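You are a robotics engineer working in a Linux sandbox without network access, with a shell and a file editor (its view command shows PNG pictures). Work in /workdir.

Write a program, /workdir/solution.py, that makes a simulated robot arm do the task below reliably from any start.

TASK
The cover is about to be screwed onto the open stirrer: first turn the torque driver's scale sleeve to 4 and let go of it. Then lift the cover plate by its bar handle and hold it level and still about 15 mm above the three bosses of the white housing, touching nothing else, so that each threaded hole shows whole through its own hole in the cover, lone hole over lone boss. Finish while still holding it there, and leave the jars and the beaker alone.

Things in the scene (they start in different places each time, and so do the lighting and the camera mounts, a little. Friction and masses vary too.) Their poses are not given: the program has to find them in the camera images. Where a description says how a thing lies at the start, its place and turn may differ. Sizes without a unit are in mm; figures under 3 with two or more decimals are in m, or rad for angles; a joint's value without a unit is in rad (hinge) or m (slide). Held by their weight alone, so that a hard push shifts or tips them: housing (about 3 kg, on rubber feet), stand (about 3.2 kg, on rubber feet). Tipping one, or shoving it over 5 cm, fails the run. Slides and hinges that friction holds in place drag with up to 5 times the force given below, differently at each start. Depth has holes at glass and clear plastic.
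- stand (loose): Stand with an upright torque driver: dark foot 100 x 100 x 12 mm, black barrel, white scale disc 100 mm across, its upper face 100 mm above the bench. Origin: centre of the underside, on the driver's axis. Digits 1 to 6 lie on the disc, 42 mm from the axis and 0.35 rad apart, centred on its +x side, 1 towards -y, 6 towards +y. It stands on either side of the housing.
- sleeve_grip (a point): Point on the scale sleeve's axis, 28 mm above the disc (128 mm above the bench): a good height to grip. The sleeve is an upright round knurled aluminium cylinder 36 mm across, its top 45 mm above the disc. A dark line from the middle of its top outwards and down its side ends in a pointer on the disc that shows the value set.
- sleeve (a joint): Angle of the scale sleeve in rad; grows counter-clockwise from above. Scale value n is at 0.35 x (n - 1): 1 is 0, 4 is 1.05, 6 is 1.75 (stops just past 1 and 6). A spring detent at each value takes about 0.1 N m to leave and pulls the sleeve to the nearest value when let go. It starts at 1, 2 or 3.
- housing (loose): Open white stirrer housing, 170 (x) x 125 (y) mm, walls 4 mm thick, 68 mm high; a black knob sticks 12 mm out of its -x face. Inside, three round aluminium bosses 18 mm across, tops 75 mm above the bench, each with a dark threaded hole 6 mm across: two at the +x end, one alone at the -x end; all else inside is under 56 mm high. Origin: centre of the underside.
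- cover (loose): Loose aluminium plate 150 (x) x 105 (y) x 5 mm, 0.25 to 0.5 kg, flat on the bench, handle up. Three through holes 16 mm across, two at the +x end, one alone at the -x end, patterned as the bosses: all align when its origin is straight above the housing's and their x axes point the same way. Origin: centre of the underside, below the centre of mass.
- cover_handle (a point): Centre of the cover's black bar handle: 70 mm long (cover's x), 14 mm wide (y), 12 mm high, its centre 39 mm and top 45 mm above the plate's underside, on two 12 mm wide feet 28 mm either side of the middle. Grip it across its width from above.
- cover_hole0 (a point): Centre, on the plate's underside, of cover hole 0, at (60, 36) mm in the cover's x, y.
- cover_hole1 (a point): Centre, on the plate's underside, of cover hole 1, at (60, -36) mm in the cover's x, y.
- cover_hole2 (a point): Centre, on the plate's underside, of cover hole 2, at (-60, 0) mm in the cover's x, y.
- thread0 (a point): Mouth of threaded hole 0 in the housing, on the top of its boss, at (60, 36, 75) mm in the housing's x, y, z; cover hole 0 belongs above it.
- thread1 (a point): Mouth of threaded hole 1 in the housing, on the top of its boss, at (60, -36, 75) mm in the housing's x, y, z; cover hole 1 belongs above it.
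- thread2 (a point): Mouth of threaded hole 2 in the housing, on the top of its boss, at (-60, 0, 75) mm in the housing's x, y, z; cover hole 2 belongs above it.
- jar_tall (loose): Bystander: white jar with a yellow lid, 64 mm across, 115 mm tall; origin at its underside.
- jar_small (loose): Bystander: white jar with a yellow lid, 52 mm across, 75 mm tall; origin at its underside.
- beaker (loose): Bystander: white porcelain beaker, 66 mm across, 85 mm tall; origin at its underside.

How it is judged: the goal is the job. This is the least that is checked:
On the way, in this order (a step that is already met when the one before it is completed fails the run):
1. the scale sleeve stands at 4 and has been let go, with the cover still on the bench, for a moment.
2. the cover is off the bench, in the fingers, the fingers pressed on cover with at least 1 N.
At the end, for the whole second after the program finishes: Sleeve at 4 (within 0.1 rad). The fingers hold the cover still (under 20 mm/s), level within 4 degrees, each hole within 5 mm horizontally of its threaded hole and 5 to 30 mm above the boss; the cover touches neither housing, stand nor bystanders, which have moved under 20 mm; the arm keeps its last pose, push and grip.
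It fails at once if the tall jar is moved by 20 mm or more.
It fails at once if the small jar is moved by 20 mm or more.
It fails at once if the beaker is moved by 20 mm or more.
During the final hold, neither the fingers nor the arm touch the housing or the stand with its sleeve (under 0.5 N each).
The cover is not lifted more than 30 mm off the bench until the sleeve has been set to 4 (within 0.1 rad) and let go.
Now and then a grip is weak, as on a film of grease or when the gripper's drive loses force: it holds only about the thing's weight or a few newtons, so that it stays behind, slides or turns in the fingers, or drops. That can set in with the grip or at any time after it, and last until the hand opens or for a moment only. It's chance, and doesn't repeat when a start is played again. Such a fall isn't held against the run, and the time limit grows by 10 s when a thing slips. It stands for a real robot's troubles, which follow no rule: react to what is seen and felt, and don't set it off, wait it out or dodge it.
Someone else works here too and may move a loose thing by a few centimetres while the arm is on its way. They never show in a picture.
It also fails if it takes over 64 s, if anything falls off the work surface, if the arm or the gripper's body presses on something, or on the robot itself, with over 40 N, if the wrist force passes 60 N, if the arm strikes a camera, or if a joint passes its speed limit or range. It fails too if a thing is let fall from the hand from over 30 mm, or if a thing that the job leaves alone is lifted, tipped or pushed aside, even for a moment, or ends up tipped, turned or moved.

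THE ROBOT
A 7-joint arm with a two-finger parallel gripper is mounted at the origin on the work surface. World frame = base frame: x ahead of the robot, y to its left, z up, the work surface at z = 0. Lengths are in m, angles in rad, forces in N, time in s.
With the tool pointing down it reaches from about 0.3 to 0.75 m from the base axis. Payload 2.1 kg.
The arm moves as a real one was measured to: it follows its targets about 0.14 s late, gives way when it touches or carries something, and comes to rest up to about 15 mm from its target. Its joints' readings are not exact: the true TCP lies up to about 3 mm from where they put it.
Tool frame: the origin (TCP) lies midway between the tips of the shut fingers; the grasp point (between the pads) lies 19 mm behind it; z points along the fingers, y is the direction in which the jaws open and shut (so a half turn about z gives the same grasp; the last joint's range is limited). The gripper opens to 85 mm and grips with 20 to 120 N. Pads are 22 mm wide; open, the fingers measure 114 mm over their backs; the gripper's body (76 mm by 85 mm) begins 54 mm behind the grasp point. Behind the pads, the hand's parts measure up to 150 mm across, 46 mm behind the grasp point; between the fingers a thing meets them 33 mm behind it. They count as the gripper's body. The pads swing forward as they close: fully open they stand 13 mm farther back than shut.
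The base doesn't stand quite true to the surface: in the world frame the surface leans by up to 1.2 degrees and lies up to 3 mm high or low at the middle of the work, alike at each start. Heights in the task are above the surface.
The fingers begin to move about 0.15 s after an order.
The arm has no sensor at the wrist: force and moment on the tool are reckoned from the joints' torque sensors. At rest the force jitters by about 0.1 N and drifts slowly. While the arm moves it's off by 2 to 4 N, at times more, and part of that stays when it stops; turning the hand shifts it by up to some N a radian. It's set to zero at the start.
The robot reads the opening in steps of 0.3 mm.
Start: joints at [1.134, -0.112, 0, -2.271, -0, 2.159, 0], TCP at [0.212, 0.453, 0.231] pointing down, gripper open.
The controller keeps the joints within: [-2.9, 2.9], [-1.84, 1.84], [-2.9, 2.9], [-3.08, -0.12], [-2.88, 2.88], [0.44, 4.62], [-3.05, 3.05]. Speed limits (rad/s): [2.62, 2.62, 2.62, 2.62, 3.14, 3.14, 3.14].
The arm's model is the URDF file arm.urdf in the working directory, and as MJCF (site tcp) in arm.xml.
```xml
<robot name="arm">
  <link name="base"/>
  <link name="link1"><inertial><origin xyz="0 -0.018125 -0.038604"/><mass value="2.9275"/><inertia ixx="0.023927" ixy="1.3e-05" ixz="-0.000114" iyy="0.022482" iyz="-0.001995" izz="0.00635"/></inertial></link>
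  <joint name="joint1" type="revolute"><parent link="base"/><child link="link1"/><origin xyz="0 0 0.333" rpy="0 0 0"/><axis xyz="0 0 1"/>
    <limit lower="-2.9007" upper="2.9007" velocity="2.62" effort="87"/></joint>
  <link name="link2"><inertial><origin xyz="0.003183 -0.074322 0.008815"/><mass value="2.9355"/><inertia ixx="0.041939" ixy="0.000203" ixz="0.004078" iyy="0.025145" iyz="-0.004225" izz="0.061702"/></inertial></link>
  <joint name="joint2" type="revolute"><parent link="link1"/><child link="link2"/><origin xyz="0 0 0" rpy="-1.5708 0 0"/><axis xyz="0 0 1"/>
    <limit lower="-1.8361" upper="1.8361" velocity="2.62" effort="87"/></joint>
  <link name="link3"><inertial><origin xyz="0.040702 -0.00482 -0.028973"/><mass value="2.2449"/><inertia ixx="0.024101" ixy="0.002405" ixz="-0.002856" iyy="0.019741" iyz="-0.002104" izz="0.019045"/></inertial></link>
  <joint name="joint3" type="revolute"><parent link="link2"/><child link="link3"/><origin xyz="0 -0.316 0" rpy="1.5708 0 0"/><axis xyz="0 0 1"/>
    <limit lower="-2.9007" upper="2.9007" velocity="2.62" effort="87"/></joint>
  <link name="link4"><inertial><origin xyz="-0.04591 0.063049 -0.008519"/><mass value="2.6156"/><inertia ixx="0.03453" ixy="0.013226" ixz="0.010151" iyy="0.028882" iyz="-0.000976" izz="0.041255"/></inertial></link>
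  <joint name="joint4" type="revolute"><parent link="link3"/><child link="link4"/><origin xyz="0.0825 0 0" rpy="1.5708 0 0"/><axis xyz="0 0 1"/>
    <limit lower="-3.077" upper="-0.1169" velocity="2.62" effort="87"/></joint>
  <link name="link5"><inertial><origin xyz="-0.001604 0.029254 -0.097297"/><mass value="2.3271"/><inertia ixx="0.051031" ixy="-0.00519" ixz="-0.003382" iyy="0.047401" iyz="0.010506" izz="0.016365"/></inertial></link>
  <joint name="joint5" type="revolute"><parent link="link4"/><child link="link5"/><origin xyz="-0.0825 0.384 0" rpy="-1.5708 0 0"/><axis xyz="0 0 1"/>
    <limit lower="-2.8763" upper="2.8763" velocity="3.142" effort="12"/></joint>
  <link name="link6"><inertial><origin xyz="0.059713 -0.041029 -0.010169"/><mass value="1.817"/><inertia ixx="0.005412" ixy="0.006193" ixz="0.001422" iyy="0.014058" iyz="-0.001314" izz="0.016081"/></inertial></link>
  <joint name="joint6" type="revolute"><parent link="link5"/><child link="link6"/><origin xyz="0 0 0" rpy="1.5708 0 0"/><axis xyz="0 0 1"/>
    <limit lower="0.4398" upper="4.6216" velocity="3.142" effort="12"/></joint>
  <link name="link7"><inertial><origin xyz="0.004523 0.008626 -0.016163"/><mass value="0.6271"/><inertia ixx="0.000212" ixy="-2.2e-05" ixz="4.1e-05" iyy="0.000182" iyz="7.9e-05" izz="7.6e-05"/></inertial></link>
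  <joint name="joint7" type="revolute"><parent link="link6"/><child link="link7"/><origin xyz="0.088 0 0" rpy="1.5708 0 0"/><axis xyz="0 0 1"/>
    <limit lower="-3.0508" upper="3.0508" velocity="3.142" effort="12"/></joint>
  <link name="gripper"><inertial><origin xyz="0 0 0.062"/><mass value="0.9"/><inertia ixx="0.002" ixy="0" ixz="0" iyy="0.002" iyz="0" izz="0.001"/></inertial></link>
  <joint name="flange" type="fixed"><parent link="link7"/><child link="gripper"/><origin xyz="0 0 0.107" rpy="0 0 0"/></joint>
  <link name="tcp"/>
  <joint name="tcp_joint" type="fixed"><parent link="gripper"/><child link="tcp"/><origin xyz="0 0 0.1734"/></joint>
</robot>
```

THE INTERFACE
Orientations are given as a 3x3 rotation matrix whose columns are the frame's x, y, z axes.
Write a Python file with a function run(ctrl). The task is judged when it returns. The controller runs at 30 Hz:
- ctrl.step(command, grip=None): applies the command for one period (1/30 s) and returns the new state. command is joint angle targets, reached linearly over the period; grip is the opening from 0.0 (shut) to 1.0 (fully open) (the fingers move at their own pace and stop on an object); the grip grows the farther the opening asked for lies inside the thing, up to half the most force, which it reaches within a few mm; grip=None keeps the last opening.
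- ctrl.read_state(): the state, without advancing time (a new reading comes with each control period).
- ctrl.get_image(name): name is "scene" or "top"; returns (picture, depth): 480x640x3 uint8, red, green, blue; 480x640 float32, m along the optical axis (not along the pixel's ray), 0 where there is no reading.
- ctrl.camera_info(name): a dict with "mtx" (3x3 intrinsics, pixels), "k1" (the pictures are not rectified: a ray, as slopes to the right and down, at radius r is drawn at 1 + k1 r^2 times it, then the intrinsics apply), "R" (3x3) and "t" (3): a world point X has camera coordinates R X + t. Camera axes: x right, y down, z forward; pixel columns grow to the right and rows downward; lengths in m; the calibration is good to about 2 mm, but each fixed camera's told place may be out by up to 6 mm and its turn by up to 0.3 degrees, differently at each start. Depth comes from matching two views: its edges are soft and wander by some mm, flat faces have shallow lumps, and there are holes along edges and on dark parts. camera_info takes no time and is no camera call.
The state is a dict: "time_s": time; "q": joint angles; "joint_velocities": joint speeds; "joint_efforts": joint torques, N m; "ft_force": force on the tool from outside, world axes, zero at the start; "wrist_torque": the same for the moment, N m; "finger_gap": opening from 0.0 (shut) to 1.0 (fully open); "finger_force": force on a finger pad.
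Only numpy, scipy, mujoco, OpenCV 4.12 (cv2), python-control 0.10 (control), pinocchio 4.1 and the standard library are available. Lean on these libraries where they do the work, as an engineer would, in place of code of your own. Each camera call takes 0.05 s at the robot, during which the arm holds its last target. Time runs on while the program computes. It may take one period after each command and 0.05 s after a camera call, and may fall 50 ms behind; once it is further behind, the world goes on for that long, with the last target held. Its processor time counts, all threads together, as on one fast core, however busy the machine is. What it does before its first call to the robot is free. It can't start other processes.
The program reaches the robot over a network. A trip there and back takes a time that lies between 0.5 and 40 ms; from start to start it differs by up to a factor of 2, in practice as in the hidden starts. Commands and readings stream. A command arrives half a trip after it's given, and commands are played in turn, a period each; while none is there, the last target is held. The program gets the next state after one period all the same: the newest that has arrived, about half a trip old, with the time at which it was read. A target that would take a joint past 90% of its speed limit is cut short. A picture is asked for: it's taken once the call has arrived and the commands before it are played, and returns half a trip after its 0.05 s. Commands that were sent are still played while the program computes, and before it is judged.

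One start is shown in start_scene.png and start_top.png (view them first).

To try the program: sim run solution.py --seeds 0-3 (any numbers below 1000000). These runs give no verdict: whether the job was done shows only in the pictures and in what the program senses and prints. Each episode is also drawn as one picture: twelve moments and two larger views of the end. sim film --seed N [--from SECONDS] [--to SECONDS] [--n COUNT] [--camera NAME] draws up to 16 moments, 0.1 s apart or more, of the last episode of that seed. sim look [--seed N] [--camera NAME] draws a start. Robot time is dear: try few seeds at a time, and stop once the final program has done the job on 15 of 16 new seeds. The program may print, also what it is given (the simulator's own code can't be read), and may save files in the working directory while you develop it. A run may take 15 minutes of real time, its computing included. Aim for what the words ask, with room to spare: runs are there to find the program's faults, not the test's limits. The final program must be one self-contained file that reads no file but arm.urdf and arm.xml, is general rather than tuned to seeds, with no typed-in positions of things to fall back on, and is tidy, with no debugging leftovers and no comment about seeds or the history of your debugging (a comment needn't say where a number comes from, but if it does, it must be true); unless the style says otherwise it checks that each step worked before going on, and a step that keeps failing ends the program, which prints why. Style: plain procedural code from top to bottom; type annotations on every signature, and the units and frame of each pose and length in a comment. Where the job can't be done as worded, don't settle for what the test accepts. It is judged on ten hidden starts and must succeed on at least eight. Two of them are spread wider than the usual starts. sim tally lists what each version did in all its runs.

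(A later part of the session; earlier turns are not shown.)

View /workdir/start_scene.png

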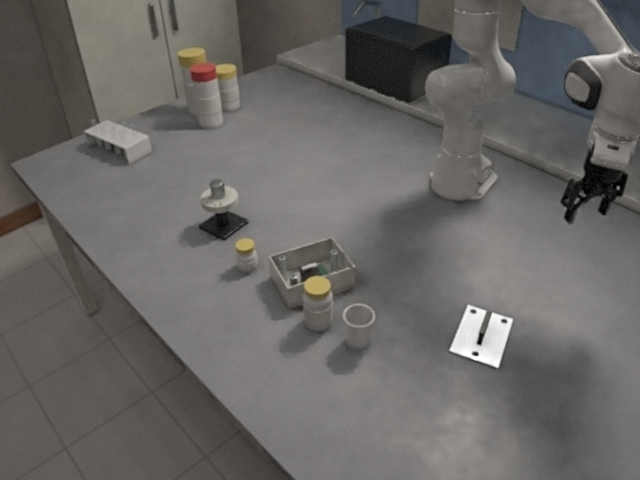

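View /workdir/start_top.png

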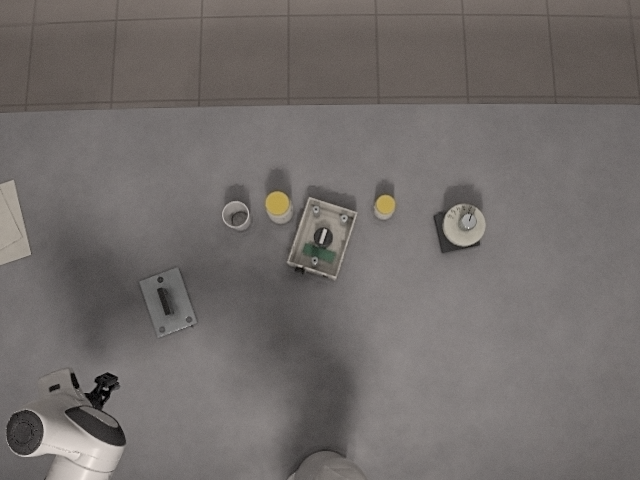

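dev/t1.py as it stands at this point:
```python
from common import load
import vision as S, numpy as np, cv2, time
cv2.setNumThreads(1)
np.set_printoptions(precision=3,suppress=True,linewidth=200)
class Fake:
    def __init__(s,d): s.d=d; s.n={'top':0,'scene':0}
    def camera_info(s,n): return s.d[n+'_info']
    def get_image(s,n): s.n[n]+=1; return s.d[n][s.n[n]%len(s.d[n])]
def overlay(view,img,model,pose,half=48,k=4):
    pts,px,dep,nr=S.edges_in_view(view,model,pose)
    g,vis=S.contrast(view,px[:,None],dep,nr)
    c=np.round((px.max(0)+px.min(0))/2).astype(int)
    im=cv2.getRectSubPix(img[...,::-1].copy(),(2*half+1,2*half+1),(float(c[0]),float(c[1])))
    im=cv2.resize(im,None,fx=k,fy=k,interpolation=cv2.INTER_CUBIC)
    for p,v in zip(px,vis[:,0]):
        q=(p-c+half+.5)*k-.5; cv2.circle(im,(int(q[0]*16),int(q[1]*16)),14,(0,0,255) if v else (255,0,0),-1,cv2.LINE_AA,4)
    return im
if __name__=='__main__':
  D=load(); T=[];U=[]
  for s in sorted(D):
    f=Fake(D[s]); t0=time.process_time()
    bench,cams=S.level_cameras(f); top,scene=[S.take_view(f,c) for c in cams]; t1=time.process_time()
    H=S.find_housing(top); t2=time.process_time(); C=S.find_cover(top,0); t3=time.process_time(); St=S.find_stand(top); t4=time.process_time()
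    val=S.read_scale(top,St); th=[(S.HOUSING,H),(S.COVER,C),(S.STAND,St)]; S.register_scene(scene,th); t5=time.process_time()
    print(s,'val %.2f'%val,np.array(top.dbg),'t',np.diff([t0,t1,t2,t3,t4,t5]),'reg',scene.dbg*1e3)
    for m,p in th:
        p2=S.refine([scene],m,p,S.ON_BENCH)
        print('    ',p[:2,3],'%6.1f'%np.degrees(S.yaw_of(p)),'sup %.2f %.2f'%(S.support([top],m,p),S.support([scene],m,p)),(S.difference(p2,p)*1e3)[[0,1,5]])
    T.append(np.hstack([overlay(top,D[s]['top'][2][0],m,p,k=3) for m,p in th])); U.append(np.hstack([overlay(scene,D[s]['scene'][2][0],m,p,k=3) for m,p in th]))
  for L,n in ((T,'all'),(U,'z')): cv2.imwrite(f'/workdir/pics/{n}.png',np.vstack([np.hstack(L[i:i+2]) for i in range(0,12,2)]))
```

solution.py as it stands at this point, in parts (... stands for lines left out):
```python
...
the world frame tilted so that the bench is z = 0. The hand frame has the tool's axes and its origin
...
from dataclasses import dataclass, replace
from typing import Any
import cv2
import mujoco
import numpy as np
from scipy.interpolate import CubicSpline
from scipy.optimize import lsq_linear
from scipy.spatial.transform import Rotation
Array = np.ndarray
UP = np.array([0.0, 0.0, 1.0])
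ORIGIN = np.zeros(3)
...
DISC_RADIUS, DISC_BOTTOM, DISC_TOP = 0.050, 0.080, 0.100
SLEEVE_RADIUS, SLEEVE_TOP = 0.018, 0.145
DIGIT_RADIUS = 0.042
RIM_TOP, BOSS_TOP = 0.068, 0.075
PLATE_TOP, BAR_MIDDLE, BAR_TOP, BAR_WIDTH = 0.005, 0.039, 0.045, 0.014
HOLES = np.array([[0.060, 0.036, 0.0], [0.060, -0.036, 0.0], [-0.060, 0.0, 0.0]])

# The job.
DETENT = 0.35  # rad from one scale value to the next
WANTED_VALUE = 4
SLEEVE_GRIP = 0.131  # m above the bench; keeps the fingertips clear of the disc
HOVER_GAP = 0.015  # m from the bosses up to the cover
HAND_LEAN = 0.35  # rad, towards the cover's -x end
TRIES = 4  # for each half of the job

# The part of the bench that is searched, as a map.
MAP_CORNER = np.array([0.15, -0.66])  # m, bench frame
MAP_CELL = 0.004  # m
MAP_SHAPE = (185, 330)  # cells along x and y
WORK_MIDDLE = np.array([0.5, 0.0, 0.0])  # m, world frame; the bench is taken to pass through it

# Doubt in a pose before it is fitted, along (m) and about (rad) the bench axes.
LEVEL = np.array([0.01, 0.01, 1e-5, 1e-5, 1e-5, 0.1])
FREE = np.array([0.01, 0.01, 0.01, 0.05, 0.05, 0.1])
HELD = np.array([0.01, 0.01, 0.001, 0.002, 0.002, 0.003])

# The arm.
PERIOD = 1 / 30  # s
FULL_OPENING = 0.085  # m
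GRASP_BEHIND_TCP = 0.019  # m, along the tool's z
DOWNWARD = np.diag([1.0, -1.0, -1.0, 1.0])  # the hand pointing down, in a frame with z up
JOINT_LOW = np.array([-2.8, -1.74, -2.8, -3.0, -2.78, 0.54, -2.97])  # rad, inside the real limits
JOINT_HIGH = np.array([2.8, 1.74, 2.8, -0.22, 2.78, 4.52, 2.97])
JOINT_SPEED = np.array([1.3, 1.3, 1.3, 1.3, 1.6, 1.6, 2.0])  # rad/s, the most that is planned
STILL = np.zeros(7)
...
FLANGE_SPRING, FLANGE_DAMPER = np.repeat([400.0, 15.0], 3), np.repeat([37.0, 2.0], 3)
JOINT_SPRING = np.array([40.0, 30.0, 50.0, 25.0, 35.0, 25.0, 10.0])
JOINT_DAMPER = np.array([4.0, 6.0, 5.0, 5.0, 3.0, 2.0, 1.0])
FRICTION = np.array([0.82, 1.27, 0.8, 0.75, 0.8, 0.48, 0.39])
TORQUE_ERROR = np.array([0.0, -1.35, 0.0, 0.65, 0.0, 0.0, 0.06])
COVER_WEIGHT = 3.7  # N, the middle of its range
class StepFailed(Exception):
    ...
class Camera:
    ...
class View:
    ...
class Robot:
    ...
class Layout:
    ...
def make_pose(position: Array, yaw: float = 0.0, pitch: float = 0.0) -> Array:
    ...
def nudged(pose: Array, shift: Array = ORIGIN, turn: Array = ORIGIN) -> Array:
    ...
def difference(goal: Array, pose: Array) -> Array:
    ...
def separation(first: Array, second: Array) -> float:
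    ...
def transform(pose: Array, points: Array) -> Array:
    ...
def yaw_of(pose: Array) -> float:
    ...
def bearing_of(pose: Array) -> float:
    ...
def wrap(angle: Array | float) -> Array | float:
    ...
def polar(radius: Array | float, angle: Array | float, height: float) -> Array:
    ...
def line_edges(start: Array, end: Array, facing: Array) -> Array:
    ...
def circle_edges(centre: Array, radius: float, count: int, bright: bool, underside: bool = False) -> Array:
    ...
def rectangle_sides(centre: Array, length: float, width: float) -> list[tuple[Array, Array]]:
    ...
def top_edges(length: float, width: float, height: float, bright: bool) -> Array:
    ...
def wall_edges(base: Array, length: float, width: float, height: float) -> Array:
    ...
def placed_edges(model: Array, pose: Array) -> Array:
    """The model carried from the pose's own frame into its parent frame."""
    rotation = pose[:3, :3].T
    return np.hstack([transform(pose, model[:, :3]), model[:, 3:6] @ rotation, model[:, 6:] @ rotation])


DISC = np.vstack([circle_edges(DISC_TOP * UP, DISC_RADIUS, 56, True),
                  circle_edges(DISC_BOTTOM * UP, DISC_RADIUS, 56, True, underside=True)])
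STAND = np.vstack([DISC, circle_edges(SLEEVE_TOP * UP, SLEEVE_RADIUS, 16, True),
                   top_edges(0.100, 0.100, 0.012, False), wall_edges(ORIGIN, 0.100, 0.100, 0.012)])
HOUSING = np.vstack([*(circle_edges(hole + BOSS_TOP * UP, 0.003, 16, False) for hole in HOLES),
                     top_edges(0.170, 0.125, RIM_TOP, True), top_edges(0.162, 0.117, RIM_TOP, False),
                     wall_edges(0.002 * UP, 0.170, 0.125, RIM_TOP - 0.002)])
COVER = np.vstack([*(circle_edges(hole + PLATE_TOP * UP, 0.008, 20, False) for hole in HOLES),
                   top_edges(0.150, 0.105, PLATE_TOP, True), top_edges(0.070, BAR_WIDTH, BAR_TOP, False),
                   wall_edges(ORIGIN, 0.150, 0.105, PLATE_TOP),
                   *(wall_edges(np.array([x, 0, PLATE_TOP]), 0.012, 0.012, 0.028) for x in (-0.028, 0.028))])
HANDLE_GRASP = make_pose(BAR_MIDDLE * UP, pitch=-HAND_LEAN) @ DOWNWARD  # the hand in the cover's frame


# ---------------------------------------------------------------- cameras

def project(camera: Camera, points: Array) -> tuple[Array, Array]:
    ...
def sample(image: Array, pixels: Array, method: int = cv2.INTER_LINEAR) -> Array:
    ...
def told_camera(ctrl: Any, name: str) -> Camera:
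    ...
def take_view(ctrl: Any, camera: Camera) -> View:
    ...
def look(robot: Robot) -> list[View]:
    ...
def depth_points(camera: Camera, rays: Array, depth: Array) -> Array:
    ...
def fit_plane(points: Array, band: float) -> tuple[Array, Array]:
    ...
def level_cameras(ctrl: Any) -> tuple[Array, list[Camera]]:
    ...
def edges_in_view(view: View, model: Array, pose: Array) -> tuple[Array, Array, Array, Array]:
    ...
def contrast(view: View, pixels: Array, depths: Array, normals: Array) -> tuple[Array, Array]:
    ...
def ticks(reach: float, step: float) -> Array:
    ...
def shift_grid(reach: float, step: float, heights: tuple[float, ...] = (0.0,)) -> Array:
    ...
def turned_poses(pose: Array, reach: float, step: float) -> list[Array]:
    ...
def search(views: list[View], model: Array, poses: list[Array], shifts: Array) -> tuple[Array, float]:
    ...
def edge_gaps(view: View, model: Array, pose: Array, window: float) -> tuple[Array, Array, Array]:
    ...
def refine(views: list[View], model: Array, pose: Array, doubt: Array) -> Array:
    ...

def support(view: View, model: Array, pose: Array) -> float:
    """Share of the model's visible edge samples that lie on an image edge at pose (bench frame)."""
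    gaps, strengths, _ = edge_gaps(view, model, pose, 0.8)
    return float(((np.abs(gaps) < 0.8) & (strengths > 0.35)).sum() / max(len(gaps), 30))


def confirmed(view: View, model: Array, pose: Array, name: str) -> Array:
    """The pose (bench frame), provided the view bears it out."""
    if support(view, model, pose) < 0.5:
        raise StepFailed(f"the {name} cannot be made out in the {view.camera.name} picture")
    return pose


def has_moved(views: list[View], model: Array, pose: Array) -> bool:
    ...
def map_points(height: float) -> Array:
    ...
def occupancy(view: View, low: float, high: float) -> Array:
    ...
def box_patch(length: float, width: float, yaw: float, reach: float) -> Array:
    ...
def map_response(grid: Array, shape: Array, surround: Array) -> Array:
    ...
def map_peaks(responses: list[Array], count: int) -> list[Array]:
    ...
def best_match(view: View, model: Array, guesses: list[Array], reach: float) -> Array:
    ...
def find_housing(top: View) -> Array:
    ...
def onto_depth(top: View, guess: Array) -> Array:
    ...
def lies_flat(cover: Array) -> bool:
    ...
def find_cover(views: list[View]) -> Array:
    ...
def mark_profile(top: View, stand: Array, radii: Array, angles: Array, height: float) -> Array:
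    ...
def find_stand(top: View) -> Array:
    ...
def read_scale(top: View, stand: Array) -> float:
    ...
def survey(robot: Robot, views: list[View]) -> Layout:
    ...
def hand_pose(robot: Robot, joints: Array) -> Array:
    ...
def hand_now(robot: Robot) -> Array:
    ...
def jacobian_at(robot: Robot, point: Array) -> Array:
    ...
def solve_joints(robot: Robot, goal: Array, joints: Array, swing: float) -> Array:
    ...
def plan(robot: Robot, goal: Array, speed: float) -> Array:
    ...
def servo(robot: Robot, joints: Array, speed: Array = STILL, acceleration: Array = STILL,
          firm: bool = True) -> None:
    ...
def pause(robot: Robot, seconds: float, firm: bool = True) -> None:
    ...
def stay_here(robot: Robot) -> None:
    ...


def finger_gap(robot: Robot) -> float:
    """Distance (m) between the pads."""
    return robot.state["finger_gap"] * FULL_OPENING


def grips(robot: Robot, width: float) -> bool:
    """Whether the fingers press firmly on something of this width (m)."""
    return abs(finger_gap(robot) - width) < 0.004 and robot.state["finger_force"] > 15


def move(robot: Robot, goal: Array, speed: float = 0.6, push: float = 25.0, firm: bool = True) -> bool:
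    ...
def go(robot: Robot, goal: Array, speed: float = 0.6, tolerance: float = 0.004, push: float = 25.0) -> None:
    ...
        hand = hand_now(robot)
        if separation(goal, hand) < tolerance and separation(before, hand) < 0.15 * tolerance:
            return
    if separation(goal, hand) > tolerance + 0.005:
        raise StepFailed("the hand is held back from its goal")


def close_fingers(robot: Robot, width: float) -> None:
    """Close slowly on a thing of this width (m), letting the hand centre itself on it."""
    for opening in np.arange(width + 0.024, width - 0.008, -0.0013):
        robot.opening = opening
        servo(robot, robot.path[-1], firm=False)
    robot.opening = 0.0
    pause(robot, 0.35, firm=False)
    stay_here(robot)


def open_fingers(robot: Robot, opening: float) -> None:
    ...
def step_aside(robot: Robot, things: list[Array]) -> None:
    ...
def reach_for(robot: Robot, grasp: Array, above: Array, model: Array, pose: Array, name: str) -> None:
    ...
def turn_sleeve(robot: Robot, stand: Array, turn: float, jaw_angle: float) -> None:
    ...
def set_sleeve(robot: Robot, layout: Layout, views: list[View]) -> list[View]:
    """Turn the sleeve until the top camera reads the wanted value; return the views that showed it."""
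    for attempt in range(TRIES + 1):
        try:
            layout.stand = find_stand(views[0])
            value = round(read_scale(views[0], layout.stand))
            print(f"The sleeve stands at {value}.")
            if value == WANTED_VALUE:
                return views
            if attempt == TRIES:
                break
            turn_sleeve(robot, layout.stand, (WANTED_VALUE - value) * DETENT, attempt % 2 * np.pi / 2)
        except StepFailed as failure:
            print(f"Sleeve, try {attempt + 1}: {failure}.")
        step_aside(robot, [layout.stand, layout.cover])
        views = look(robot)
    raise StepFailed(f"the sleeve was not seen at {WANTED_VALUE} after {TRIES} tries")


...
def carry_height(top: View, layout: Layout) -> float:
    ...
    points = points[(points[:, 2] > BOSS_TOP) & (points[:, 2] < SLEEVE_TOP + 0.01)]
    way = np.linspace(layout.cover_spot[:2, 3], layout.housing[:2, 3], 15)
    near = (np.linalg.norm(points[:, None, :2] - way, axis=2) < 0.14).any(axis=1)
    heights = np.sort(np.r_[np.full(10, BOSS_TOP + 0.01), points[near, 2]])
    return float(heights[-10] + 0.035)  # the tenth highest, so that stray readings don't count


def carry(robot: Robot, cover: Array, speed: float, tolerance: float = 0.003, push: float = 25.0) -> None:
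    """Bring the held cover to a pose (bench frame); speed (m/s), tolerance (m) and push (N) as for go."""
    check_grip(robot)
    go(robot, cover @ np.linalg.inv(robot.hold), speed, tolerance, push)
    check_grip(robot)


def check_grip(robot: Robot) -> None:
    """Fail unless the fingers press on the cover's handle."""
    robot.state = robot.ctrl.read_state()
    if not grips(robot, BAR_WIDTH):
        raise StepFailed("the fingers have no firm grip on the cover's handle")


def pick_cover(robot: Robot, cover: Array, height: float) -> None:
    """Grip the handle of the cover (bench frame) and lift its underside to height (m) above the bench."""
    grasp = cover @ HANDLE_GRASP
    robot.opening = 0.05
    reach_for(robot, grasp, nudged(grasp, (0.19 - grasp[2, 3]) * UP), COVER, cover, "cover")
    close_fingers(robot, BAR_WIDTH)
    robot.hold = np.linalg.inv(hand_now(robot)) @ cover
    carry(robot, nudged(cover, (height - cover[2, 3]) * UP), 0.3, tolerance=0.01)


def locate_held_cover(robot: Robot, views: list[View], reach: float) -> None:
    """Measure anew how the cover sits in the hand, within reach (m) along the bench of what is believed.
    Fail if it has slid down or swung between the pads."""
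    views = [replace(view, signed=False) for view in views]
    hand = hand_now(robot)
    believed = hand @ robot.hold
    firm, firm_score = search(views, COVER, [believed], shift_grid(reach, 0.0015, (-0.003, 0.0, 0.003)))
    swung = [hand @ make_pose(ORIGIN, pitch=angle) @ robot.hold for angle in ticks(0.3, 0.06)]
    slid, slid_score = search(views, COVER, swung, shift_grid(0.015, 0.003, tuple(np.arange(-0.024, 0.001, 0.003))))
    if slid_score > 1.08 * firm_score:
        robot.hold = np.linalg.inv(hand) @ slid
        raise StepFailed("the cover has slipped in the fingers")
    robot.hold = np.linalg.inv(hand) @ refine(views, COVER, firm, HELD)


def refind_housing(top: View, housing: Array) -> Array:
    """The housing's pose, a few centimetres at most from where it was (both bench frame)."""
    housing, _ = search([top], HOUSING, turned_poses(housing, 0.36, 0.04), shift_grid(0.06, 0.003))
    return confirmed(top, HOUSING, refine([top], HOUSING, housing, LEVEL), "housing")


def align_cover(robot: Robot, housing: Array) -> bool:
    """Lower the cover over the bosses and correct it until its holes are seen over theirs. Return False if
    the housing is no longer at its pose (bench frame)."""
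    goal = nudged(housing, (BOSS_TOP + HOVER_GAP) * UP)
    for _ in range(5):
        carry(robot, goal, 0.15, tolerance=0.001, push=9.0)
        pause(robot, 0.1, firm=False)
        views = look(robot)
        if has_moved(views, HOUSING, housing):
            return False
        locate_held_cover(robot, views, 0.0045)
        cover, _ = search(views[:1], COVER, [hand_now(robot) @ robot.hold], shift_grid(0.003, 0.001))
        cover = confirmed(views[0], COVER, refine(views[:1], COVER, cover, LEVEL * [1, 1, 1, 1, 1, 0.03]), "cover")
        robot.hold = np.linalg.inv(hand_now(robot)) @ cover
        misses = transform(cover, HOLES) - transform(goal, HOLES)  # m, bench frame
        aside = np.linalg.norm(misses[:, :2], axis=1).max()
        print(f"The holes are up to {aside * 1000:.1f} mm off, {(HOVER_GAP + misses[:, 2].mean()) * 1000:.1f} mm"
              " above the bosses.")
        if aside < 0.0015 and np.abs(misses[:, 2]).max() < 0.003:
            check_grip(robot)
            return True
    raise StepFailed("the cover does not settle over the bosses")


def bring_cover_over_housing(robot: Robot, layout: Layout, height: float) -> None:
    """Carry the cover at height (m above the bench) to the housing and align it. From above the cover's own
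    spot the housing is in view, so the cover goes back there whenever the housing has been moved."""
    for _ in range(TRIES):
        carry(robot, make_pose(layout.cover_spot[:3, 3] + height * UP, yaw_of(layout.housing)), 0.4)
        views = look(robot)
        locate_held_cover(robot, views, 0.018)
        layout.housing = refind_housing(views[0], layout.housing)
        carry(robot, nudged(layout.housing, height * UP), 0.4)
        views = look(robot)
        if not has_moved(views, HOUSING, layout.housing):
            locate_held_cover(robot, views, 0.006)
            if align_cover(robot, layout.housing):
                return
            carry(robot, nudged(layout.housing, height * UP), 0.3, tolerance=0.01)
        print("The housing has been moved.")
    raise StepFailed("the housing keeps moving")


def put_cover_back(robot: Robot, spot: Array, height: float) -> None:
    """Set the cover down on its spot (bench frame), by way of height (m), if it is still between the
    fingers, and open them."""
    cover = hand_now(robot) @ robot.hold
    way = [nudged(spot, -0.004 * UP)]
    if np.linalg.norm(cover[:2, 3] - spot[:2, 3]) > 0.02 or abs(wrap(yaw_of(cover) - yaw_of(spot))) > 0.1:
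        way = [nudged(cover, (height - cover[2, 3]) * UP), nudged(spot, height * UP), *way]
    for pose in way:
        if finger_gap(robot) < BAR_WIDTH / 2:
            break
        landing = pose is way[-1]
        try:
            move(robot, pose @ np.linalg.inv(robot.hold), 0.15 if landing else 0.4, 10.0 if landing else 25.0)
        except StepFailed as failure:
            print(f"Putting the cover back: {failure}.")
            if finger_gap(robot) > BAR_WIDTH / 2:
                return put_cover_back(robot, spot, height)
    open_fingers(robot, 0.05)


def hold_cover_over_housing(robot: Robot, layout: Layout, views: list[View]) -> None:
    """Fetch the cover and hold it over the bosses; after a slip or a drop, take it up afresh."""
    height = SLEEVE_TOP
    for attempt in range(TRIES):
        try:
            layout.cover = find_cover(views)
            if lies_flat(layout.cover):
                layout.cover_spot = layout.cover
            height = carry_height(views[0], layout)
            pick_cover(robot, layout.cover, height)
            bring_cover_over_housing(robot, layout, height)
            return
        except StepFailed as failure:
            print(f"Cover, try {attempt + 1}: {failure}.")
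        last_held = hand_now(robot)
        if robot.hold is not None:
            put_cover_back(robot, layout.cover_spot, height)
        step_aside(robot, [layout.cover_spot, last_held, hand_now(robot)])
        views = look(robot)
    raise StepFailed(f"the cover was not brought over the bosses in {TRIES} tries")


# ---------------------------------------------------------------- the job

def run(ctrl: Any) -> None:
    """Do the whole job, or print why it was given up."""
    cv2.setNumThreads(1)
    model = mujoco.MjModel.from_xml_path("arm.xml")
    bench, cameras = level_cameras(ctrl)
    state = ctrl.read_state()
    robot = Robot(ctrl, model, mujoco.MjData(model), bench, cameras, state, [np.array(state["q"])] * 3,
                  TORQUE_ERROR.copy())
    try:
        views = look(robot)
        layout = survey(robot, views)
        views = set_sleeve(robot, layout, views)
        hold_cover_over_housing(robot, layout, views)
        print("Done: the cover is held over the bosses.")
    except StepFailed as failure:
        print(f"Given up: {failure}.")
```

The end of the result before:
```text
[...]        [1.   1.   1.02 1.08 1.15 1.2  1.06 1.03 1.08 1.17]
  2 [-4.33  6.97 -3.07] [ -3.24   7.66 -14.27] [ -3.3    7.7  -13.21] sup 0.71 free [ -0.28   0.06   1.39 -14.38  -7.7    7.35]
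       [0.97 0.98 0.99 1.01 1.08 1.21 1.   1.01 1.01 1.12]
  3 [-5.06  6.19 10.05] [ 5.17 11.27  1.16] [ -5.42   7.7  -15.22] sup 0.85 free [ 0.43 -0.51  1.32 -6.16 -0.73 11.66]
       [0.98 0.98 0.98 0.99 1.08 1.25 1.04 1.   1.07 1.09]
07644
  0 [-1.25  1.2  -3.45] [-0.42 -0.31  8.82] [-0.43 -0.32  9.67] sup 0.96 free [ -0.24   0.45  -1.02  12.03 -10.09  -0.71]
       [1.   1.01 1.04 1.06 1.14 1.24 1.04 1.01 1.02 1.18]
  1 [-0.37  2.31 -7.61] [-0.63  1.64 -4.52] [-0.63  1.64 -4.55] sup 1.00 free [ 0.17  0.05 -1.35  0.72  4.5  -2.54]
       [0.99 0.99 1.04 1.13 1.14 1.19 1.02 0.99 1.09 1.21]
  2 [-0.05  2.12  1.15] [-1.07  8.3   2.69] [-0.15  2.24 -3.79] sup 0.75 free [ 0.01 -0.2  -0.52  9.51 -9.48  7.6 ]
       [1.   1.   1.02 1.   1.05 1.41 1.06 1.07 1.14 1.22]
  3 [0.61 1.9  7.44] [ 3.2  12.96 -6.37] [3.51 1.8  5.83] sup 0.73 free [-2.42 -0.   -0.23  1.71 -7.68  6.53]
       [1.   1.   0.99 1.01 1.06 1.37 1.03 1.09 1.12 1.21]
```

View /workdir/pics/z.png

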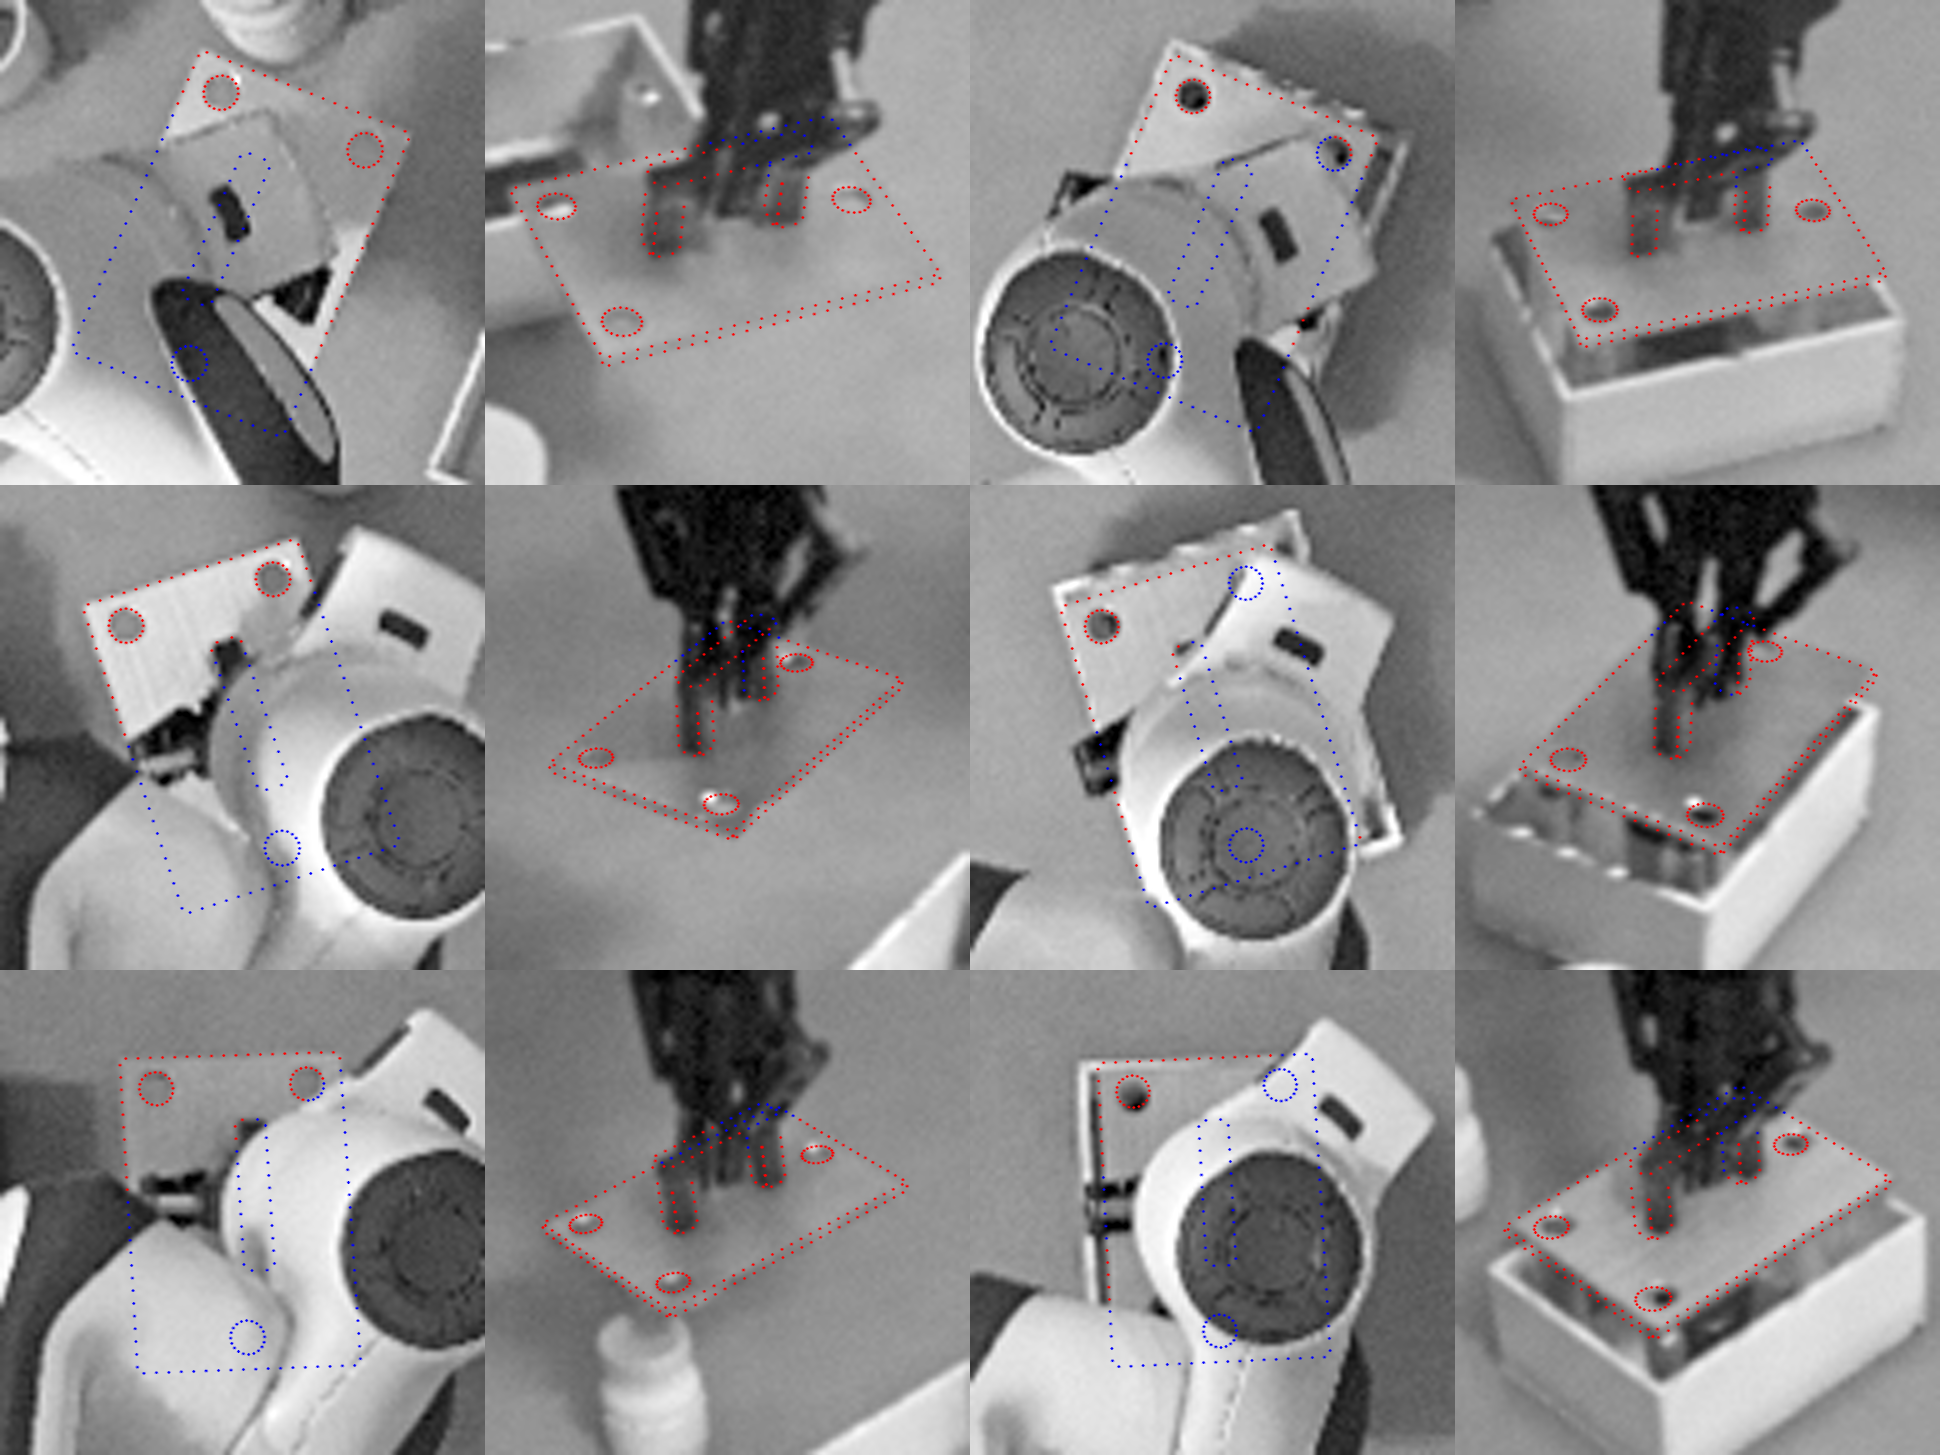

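```bash
cd /workdir; python3 - <<'E'
s=open('solution.py').read()
def rep(a,b):
    global s
    assert s.count(a)==1,(s.count(a),a); s=s.replace(a,b)
def between(a,b,new):
    global s
    i=s.index(a); j=s.index(b,i); s=s[:i]+new+s[j:]
rep('''HELD = np.array([0.01, 0.01, 0.001, 0.002, 0.002, 0.003])
''','''SHIFTED = np.array([0.01, 0.01, 1e-5, 1e-5, 1e-5, 1e-5])
''')
rep('''COVER = np.vstack([*(circle_edges(hole + PLATE_TOP * UP, 0.008, 20, False) for hole in HOLES),
                   top_edges(0.150, 0.105, PLATE_TOP, True), top_edges(0.070, BAR_WIDTH, BAR_TOP, False),
''','''COVER_HOLES = np.vstack([circle_edges(hole + PLATE_TOP * UP, 0.008, 20, False) for hole in HOLES])
COVER = np.vstack([COVER_HOLES,
                   top_edges(0.150, 0.105, PLATE_TOP, True), top_edges(0.070, BAR_WIDTH, BAR_TOP, False),
''')
between("def move(","def close_fingers",'''def move(robot: Robot, goal: Array, speed: float = 0.6, push: float = 25.0, firm: bool = True,
         watch_grip: bool = False) -> bool:
    """Move the hand to goal (bench frame) at up to speed (m/s). Stop short and return False if the force on
    it changes by push (N). With watch_grip, brake and fail if the grip on the cover gives out."""
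    route = plan(robot, goal, speed)
    speeds = np.gradient(route, PERIOD, axis=0)
    accelerations = np.gradient(speeds, PERIOD, axis=0)
    force = np.array(robot.state["ft_force"])
    for index in range(1, len(route)):
        servo(robot, route[index], speeds[index], accelerations[index], firm)
        if np.linalg.norm(robot.state["ft_force"] - force) > push:
            stay_here(robot)
            pause(robot, 0.2, firm=False)
            return False
        if watch_grip and not grips_handle(robot):
            for share in np.linspace(0.9, 0, 10):
                servo(robot, robot.path[-1] + share * speeds[index] * PERIOD, share * speeds[index])
            raise StepFailed("the grip on the cover gave out")
    return True


def go(robot: Robot, goal: Array, speed: float = 0.6, tolerance: float = 0.004, push: float = 25.0) -> None:
    """Move the hand to goal (bench frame) at up to speed (m/s) without meeting a force of push (N), and let
    it come to rest within tolerance (m) of it."""
    if not move(robot, goal, speed, push, watch_grip=robot.hold is not None):
        raise StepFailed("the hand met something on its way")
    for _ in range(round(1.0 / PERIOD)):
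        before = hand_now(robot)
        servo(robot, robot.path[-1])
        hand = hand_now(robot)
        if separation(goal, hand) < tolerance and separation(before, hand) < 0.15 * tolerance:
            return
    if separation(goal, hand) > tolerance + 0.005:
        raise StepFailed("the hand is held back from its goal")


''')
between("def grips(","def move(",'''def grips_handle(robot: Robot) -> bool:
    """Whether the fingers press firmly on something as wide as the cover's handle."""
    return abs(finger_gap(robot) - BAR_WIDTH) < 0.004 and robot.state["finger_force"] > 15


''')
between("def carry(","def pick_cover",'''def check_grip(robot: Robot) -> None:
    """Fail unless the fingers press on the cover's handle."""
    robot.state = robot.ctrl.read_state()
    if not grips_handle(robot):
        raise StepFailed("the fingers have no firm grip on the cover's handle")


def carry(robot: Robot, cover: Array, speed: float, tolerance: float = 0.003, push: float = 25.0) -> None:
    """Bring the held cover to a pose (bench frame); speed (m/s), tolerance (m) and push (N) as for go."""
    check_grip(robot)
    go(robot, cover @ np.linalg.inv(robot.hold), speed, tolerance, push)
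    check_grip(robot)


''')
between("def locate_held_cover","def refind_housing",'''def check_for_slip(robot: Robot, views: list[View], reach: float) -> Array:
    """Fail if the views show that the cover has slid down or swung between the pads. Otherwise return its
    pose (bench frame), looked for within reach (m) along the bench of where it is believed to be."""
    hand = hand_now(robot)
    believed = hand @ robot.hold
    firm, firm_score = search(views, COVER, [believed], shift_grid(reach, 0.0015))
    swung = [hand @ make_pose(ORIGIN, pitch=angle) @ robot.hold for angle in ticks(0.3, 0.06)]
    slid, slid_score = search(views, COVER, swung, shift_grid(0.015, 0.003, tuple(np.arange(-0.024, 0.001, 0.003))))
    seen = refine(views, COVER, slid if slid_score > 1.12 * firm_score else firm, FREE)
    change = difference(seen, believed)
    if change[2] < -0.0045 or abs(change[3:] @ hand[:3, 1]) > 0.04:
        robot.hold = np.linalg.inv(hand) @ seen
        raise StepFailed("the cover has slipped in the fingers")
    return confirmed(views[1], COVER, refine(views, COVER, firm, LEVEL), "held cover", 0.3)


def measure_hold(robot: Robot, views: list[View]) -> None:
    """Measure how the cover sits in the hand while it hangs over bare bench, which may be the brighter."""
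    views = [replace(view, signed=False) for view in views]
    cover = refine(views[:1], COVER, check_for_slip(robot, views, 0.018), LEVEL)
    robot.hold = np.linalg.inv(hand_now(robot)) @ cover


''')
rep('''def confirmed(view: View, model: Array, pose: Array, name: str) -> Array:
    """The pose (bench frame), provided the view bears it out."""
    if support(view, model, pose) < 0.5:''','''def confirmed(view: View, model: Array, pose: Array, name: str, needed: float = 0.5) -> Array:
    """The pose (bench frame), provided the view gives it the needed support."""
    if support(view, model, pose) < needed:''')
rep('''        locate_held_cover(robot, views, 0.0045)
        cover, _ = search(views[:1], COVER, [hand_now(robot) @ robot.hold], shift_grid(0.003, 0.001))
        cover = confirmed(views[0], COVER, refine(views[:1], COVER, cover, LEVEL * [1, 1, 1, 1, 1, 0.03]), "cover")
        robot.hold = np.linalg.inv(hand_now(robot)) @ cover
''','''        check_for_slip(robot, views, 0.006)
        # From above, the plate's edges now merge with the housing's rim, so only the holes are fitted.
        cover = hand_now(robot) @ robot.hold
        seen, _ = search(views[:1], COVER_HOLES, [cover], shift_grid(0.007, 0.001))
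        seen = refine(views[:1], COVER_HOLES, seen, SHIFTED)
        if support(views[0], COVER_HOLES, seen) > 0.4:
            cover = seen
            robot.hold = np.linalg.inv(hand_now(robot)) @ cover
''')
rep("locate_held_cover(robot, views, 0.018)","measure_hold(robot, views)")
rep("locate_held_cover(robot, views, 0.006)","check_for_slip(robot, views, 0.006)")
between("def put_cover_back","def hold_cover_over_housing",'''def set_cover_down(robot: Robot, layout: Layout, height: float) -> None:
    """Lay the cover, if it is still between the fingers, on the bosses when it is over them and else on its
    spot, by way of height (m above the bench); then open the fingers."""
    cover = hand_now(robot) @ robot.hold
    over_bosses = np.linalg.norm(cover[:2, 3] - layout.housing[:2, 3]) < 0.03
    over_bosses = over_bosses and abs(wrap(yaw_of(cover) - yaw_of(layout.housing))) < 0.2
    rest = nudged(layout.housing, BOSS_TOP * UP) if over_bosses else layout.cover_spot
    way = [(nudged(rest, -0.004 * UP), 0.15, 10.0)]  # cover pose, speed (m/s), push (N)
    if not over_bosses and separation(nudged(cover, -cover[2, 3] * UP), rest) > 0.02:
        way[:0] = [(nudged(pose, (height - pose[2, 3]) * UP), 0.4, 25.0) for pose in (cover, rest)]
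    for pose, speed, push in way:
        if finger_gap(robot) > BAR_WIDTH / 2:
            move(robot, pose @ np.linalg.inv(robot.hold), speed, push)
    open_fingers(robot, 0.05)


''')
rep("put_cover_back(robot, layout.cover_spot, height)","set_cover_down(robot, layout, height)")
rep('''        views = look(robot)
        layout = survey(robot, views)
        views = set_sleeve''','''        layout, views = find_things(robot)
        views = set_sleeve''')
rep('''def run(ctrl''','''def find_things(robot: Robot) -> tuple[Layout, list[View]]:
    """Survey the bench, moving the arm if it may be hiding something; return the layout and its views."""
    for attempt in range(TRIES):
        views = look(robot)
        try:
            return survey(robot, views), views
        except StepFailed as failure:
            print(f"Survey, try {attempt + 1}: {failure}.")
        step_aside(robot, [hand_now(robot)])
    raise StepFailed(f"not all things were found in {TRIES} tries")


def run(ctrl''')
rep("TRIES = 4  # for each half of the job","TRIES = 4  # for each step")
open('solution.py','w').write(s)
E
cat > dev/check.py <<'E'

# ---- dev: trace and ground check
np.set_printoptions(precision=2,suppress=True,linewidth=200)
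_slip=check_for_slip
def check_for_slip(robot,views,reach):
    b=hand_now(robot)@robot.hold
    try:
        c=_slip(robot,views,reach); print('  [slip] t %.1f level'%robot.state['time_s'],(difference(c,b)*1e3)[[0,1,5]],'sup %.2f %.2f'%tuple(support(v,COVER,c) for v in views)); return c
    except StepFailed:
        print('  [slip!] t %.1f'%robot.state['time_s'],difference(hand_now(robot)@robot.hold,b)*1e3); raise
_hold=hold_cover_over_housing
def hold_cover_over_housing(robot,layout,views):
    _hold(robot,layout,views); print('FINISH t %.1f'%robot.state['time_s'])
    if not GROUND: return
    h0=hand_now(robot); f0=robot.state['ft_force'][2]; q=robot.path[-1]; zs=[]
    for k in range(60):
        q=solve_joints(robot,nudged(h0,-UP*0.0004*k),q,q[2]); servo(robot,q,(q-robot.path[-1])*30); zs.append(h0[2,3]-hand_now(robot)[2,3])
        if robot.state['ft_force'][2]-f0>5: break
    drift=(hand_now(robot)-h0)[:3,3]; open_fingers(robot,.05); step_aside(robot,[layout.housing]); v=look(robot)
    c=nudged(layout.housing,BOSS_TOP*UP); c=refine(v[:1],COVER_HOLES,search(v[:1],COVER_HOLES,[c],shift_grid(.008,.001))[0],LEVEL)
    th=np.vstack([circle_edges(x+BOSS_TOP*UP,.003,16,False) for x in HOLES]); H=refine(v[:1],th,layout.housing,LEVEL)
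    print('GROUND drop %.1f'%(-drift[2]*1e3),'miss',np.linalg.norm((transform(c,HOLES)-drift-transform(layout.housing,HOLES))[:,:2],axis=1)*1e3,'threads now',np.linalg.norm((transform(H,HOLES)-transform(layout.housing,HOLES))[:,:2],axis=1)*1e3,'drift',drift*1e3)
E
(cat solution.py; echo GROUND=True; cat dev/check.py dev/harness.py) > dev/x1.py; sim run dev/x1.py --seeds 2-7
```

```text
seed 2: ran (28.06 s, 1.96 s of it while the program computed)
  peaks (forces smoothed over 0.04 s; joint_speed as a share of its limit): {'wrist_N': 9.71, 'joint_speed': 0.64}; upsets: ['stand was moved 19 mm at 1.7 s']
  printed:
    The sleeve stands at 2.
    Sleeve, try 1: the stand has been moved.
    The sleeve stands at 2.
    The sleeve stands at 4.
      [slip] t 18.6 level [-0.39  2.09  0.12] sup 0.99 0.46
      [slip] t 20.6 level [-0.51  1.19 -0.08] sup 0.93 0.66
      [slip] t 21.9 level [ 0.69  1.28 -3.34] sup 0.65 0.61
    The holes are up to 0.5 mm off, 15.4 mm above the bosses.
    FINISH t 22.3
    GROUND drop 16.2 miss [1.98 1.51 1.97] threads now [0.9  0.48 0.94] drift [  0.37  -0.42 -16.17]
    Done: the cover is held over the bosses.
    key 07644 end 26.8
seed 3: ran (32.84 s, 2.23 s of it while the program computed)
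  peaks (forces smoothed over 0.04 s; joint_speed as a share of its limit): {'wrist_N': 6.08, 'joint_speed': 0.64}; upsets: ['stand was moved 25 mm at 1.4 s']
  printed:
    The sleeve stands at 3.
    Sleeve, try 1: the stand has been moved.
    The sleeve stands at 3.
    The sleeve stands at 4.
      [slip] t 21.8 level [ 6.67 -5.53  6.82] sup 0.87 0.62
      [slip] t 24.0 level [  1.06   2.02 -15.49] sup 0.83 0.65
      [slip] t 25.9 level [ 1.07  1.42 -5.37] sup 0.87 0.58
    The holes are up to 1.6 mm off, 15.6 mm above the bosses.
      [slip] t 26.9 level [-0.17  0.3  -8.03] sup 0.91 0.60
    The holes are up to 0.6 mm off, 15.4 mm above the bosses.
    FINISH t 27.3
    GROUND drop 14.3 miss [1.47 0.95 1.49] threads now [0.99 0.92 1.01] drift [  1.06  -0.16 -14.27]
    Done: the cover is held over the bosses.
    key 71663 end 31.5
seed 4: ran (30.44 s, 1.95 s of it while the program computed)
  peaks (forces smoothed over 0.04 s; joint_speed as a share of its limit): {'wrist_N': 4.73, 'joint_speed': 0.61}
  printed:
    The sleeve stands at 2.
    The sleeve stands at 4.
      [slip] t 19.3 level [-9.74 -0.74  7.99] sup 0.96 0.65
      [slip] t 21.4 level [ 1.68 -1.01 -0.67] sup 0.89 0.70
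      [slip] t 23.3 level [ 2.07 -0.76 -0.55] sup 0.83 0.70
    The holes are up to 1.8 mm off, 15.5 mm above the bosses.
      [slip] t 24.4 level [-0.21 -0.19 -0.73] sup 0.84 0.70
    The holes are up to 0.7 mm off, 14.6 mm above the bosses.
    FINISH t 24.8
    GROUND drop 14.5 miss [1.13 1.34 1.35] threads now [0.92 0.51 1.15] drift [  1.3    0.02 -14.46]
    Done: the cover is held over the bosses.
    key 72800 end 29.1
seed 5: ran (26.74 s, 2.06 s of it while the program computed)
  peaks (forces smoothed over 0.04 s; joint_speed as a share of its limit): {'wrist_N': 5.77, 'joint_speed': 0.5}
  printed:
    The sleeve stands at 3.
    The sleeve stands at 4.
      [slip] t 15.5 level [-1.55 -2.74  4.23] sup 1.00 0.70
      [slip] t 18.2 level [ 3.74 -0.26 -2.59] sup 0.88 0.65
      [slip] t 19.6 level [ 3.67 -0.84 -1.87] sup 0.85 0.61
    The holes are up to 2.7 mm off, 15.4 mm above the bosses.
      [slip] t 21.2 level [ 0.31 -0.16 -0.17] sup 0.87 0.60
    The holes are up to 0.7 mm off, 14.6 mm above the bosses.
    FINISH t 21.6
    GROUND drop 13.3 miss [1.02 1.28 1.16] threads now [0.04 0.24 0.41] drift [ -1.37  -0.27 -13.34]
    Done: the cover is held over the bosses.
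    key 67127 end 25.4
seed 6: ran (28.35 s, 1.79 s of it while the program computed)
  peaks (forces smoothed over 0.04 s; joint_speed as a share of its limit): {'wrist_N': 4.58, 'joint_speed': 0.5}
  printed:
    The sleeve stands at 3.
    The sleeve stands at 4.
      [slip] t 18.8 level [-0.97 -2.35  5.62] sup 0.97 0.72
      [slip] t 20.5 level [-0.05 -0.7   3.26] sup 0.76 0.65
      [slip] t 22.2 level [ 0.82 -1.22  3.78] sup 0.76 0.61
    The holes are up to 1.0 mm off, 15.6 mm above the bosses.
    FINISH t 22.6
    GROUND drop 15.7 miss [1.38 1.57 1.89] threads now [0.47 0.9  1.25] drift [  1.4   -0.2  -15.65]
    Done: the cover is held over the bosses.
    key 98879 end 27.0
seed 7: ran (27.05 s, 1.76 s of it while the program computed)
  peaks (forces smoothed over 0.04 s; joint_speed as a share of its limit): {'wrist_N': 6.0, 'joint_speed': 0.65}
  printed:
    The sleeve stands at 1.
    The sleeve stands at 4.
      [slip] t 17.1 level [-2.13  0.3   7.52] sup 0.98 0.55
      [slip] t 19.6 level [ 0.75 -0.87 10.18] sup 0.94 0.57
      [slip] t 20.9 level [ 0.78  0.17 -1.47] sup 0.92 0.58
    The holes are up to 0.6 mm off, 15.4 mm above the bosses.
    FINISH t 21.3
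    GROUND drop 15.9 miss [0.79 0.94 1.27] threads now [0.11 0.77 1.41] drift [  0.87  -0.31 -15.86]
    Done: the cover is held over the bosses.
    key 30290 end 25.7
seed 2 drawn, picture: /workdir/pics/film_24_2.png
seed 3 drawn, picture: /workdir/pics/film_24_3.png
seed 4 drawn, picture: /workdir/pics/film_24_4.png
seed 5 drawn, picture: /workdir/pics/film_24_5.png
seed 6 drawn, picture: /workdir/pics/film_24_6.png
seed 7 drawn, picture: /workdir/pics/film_24_7.png
6 run
```

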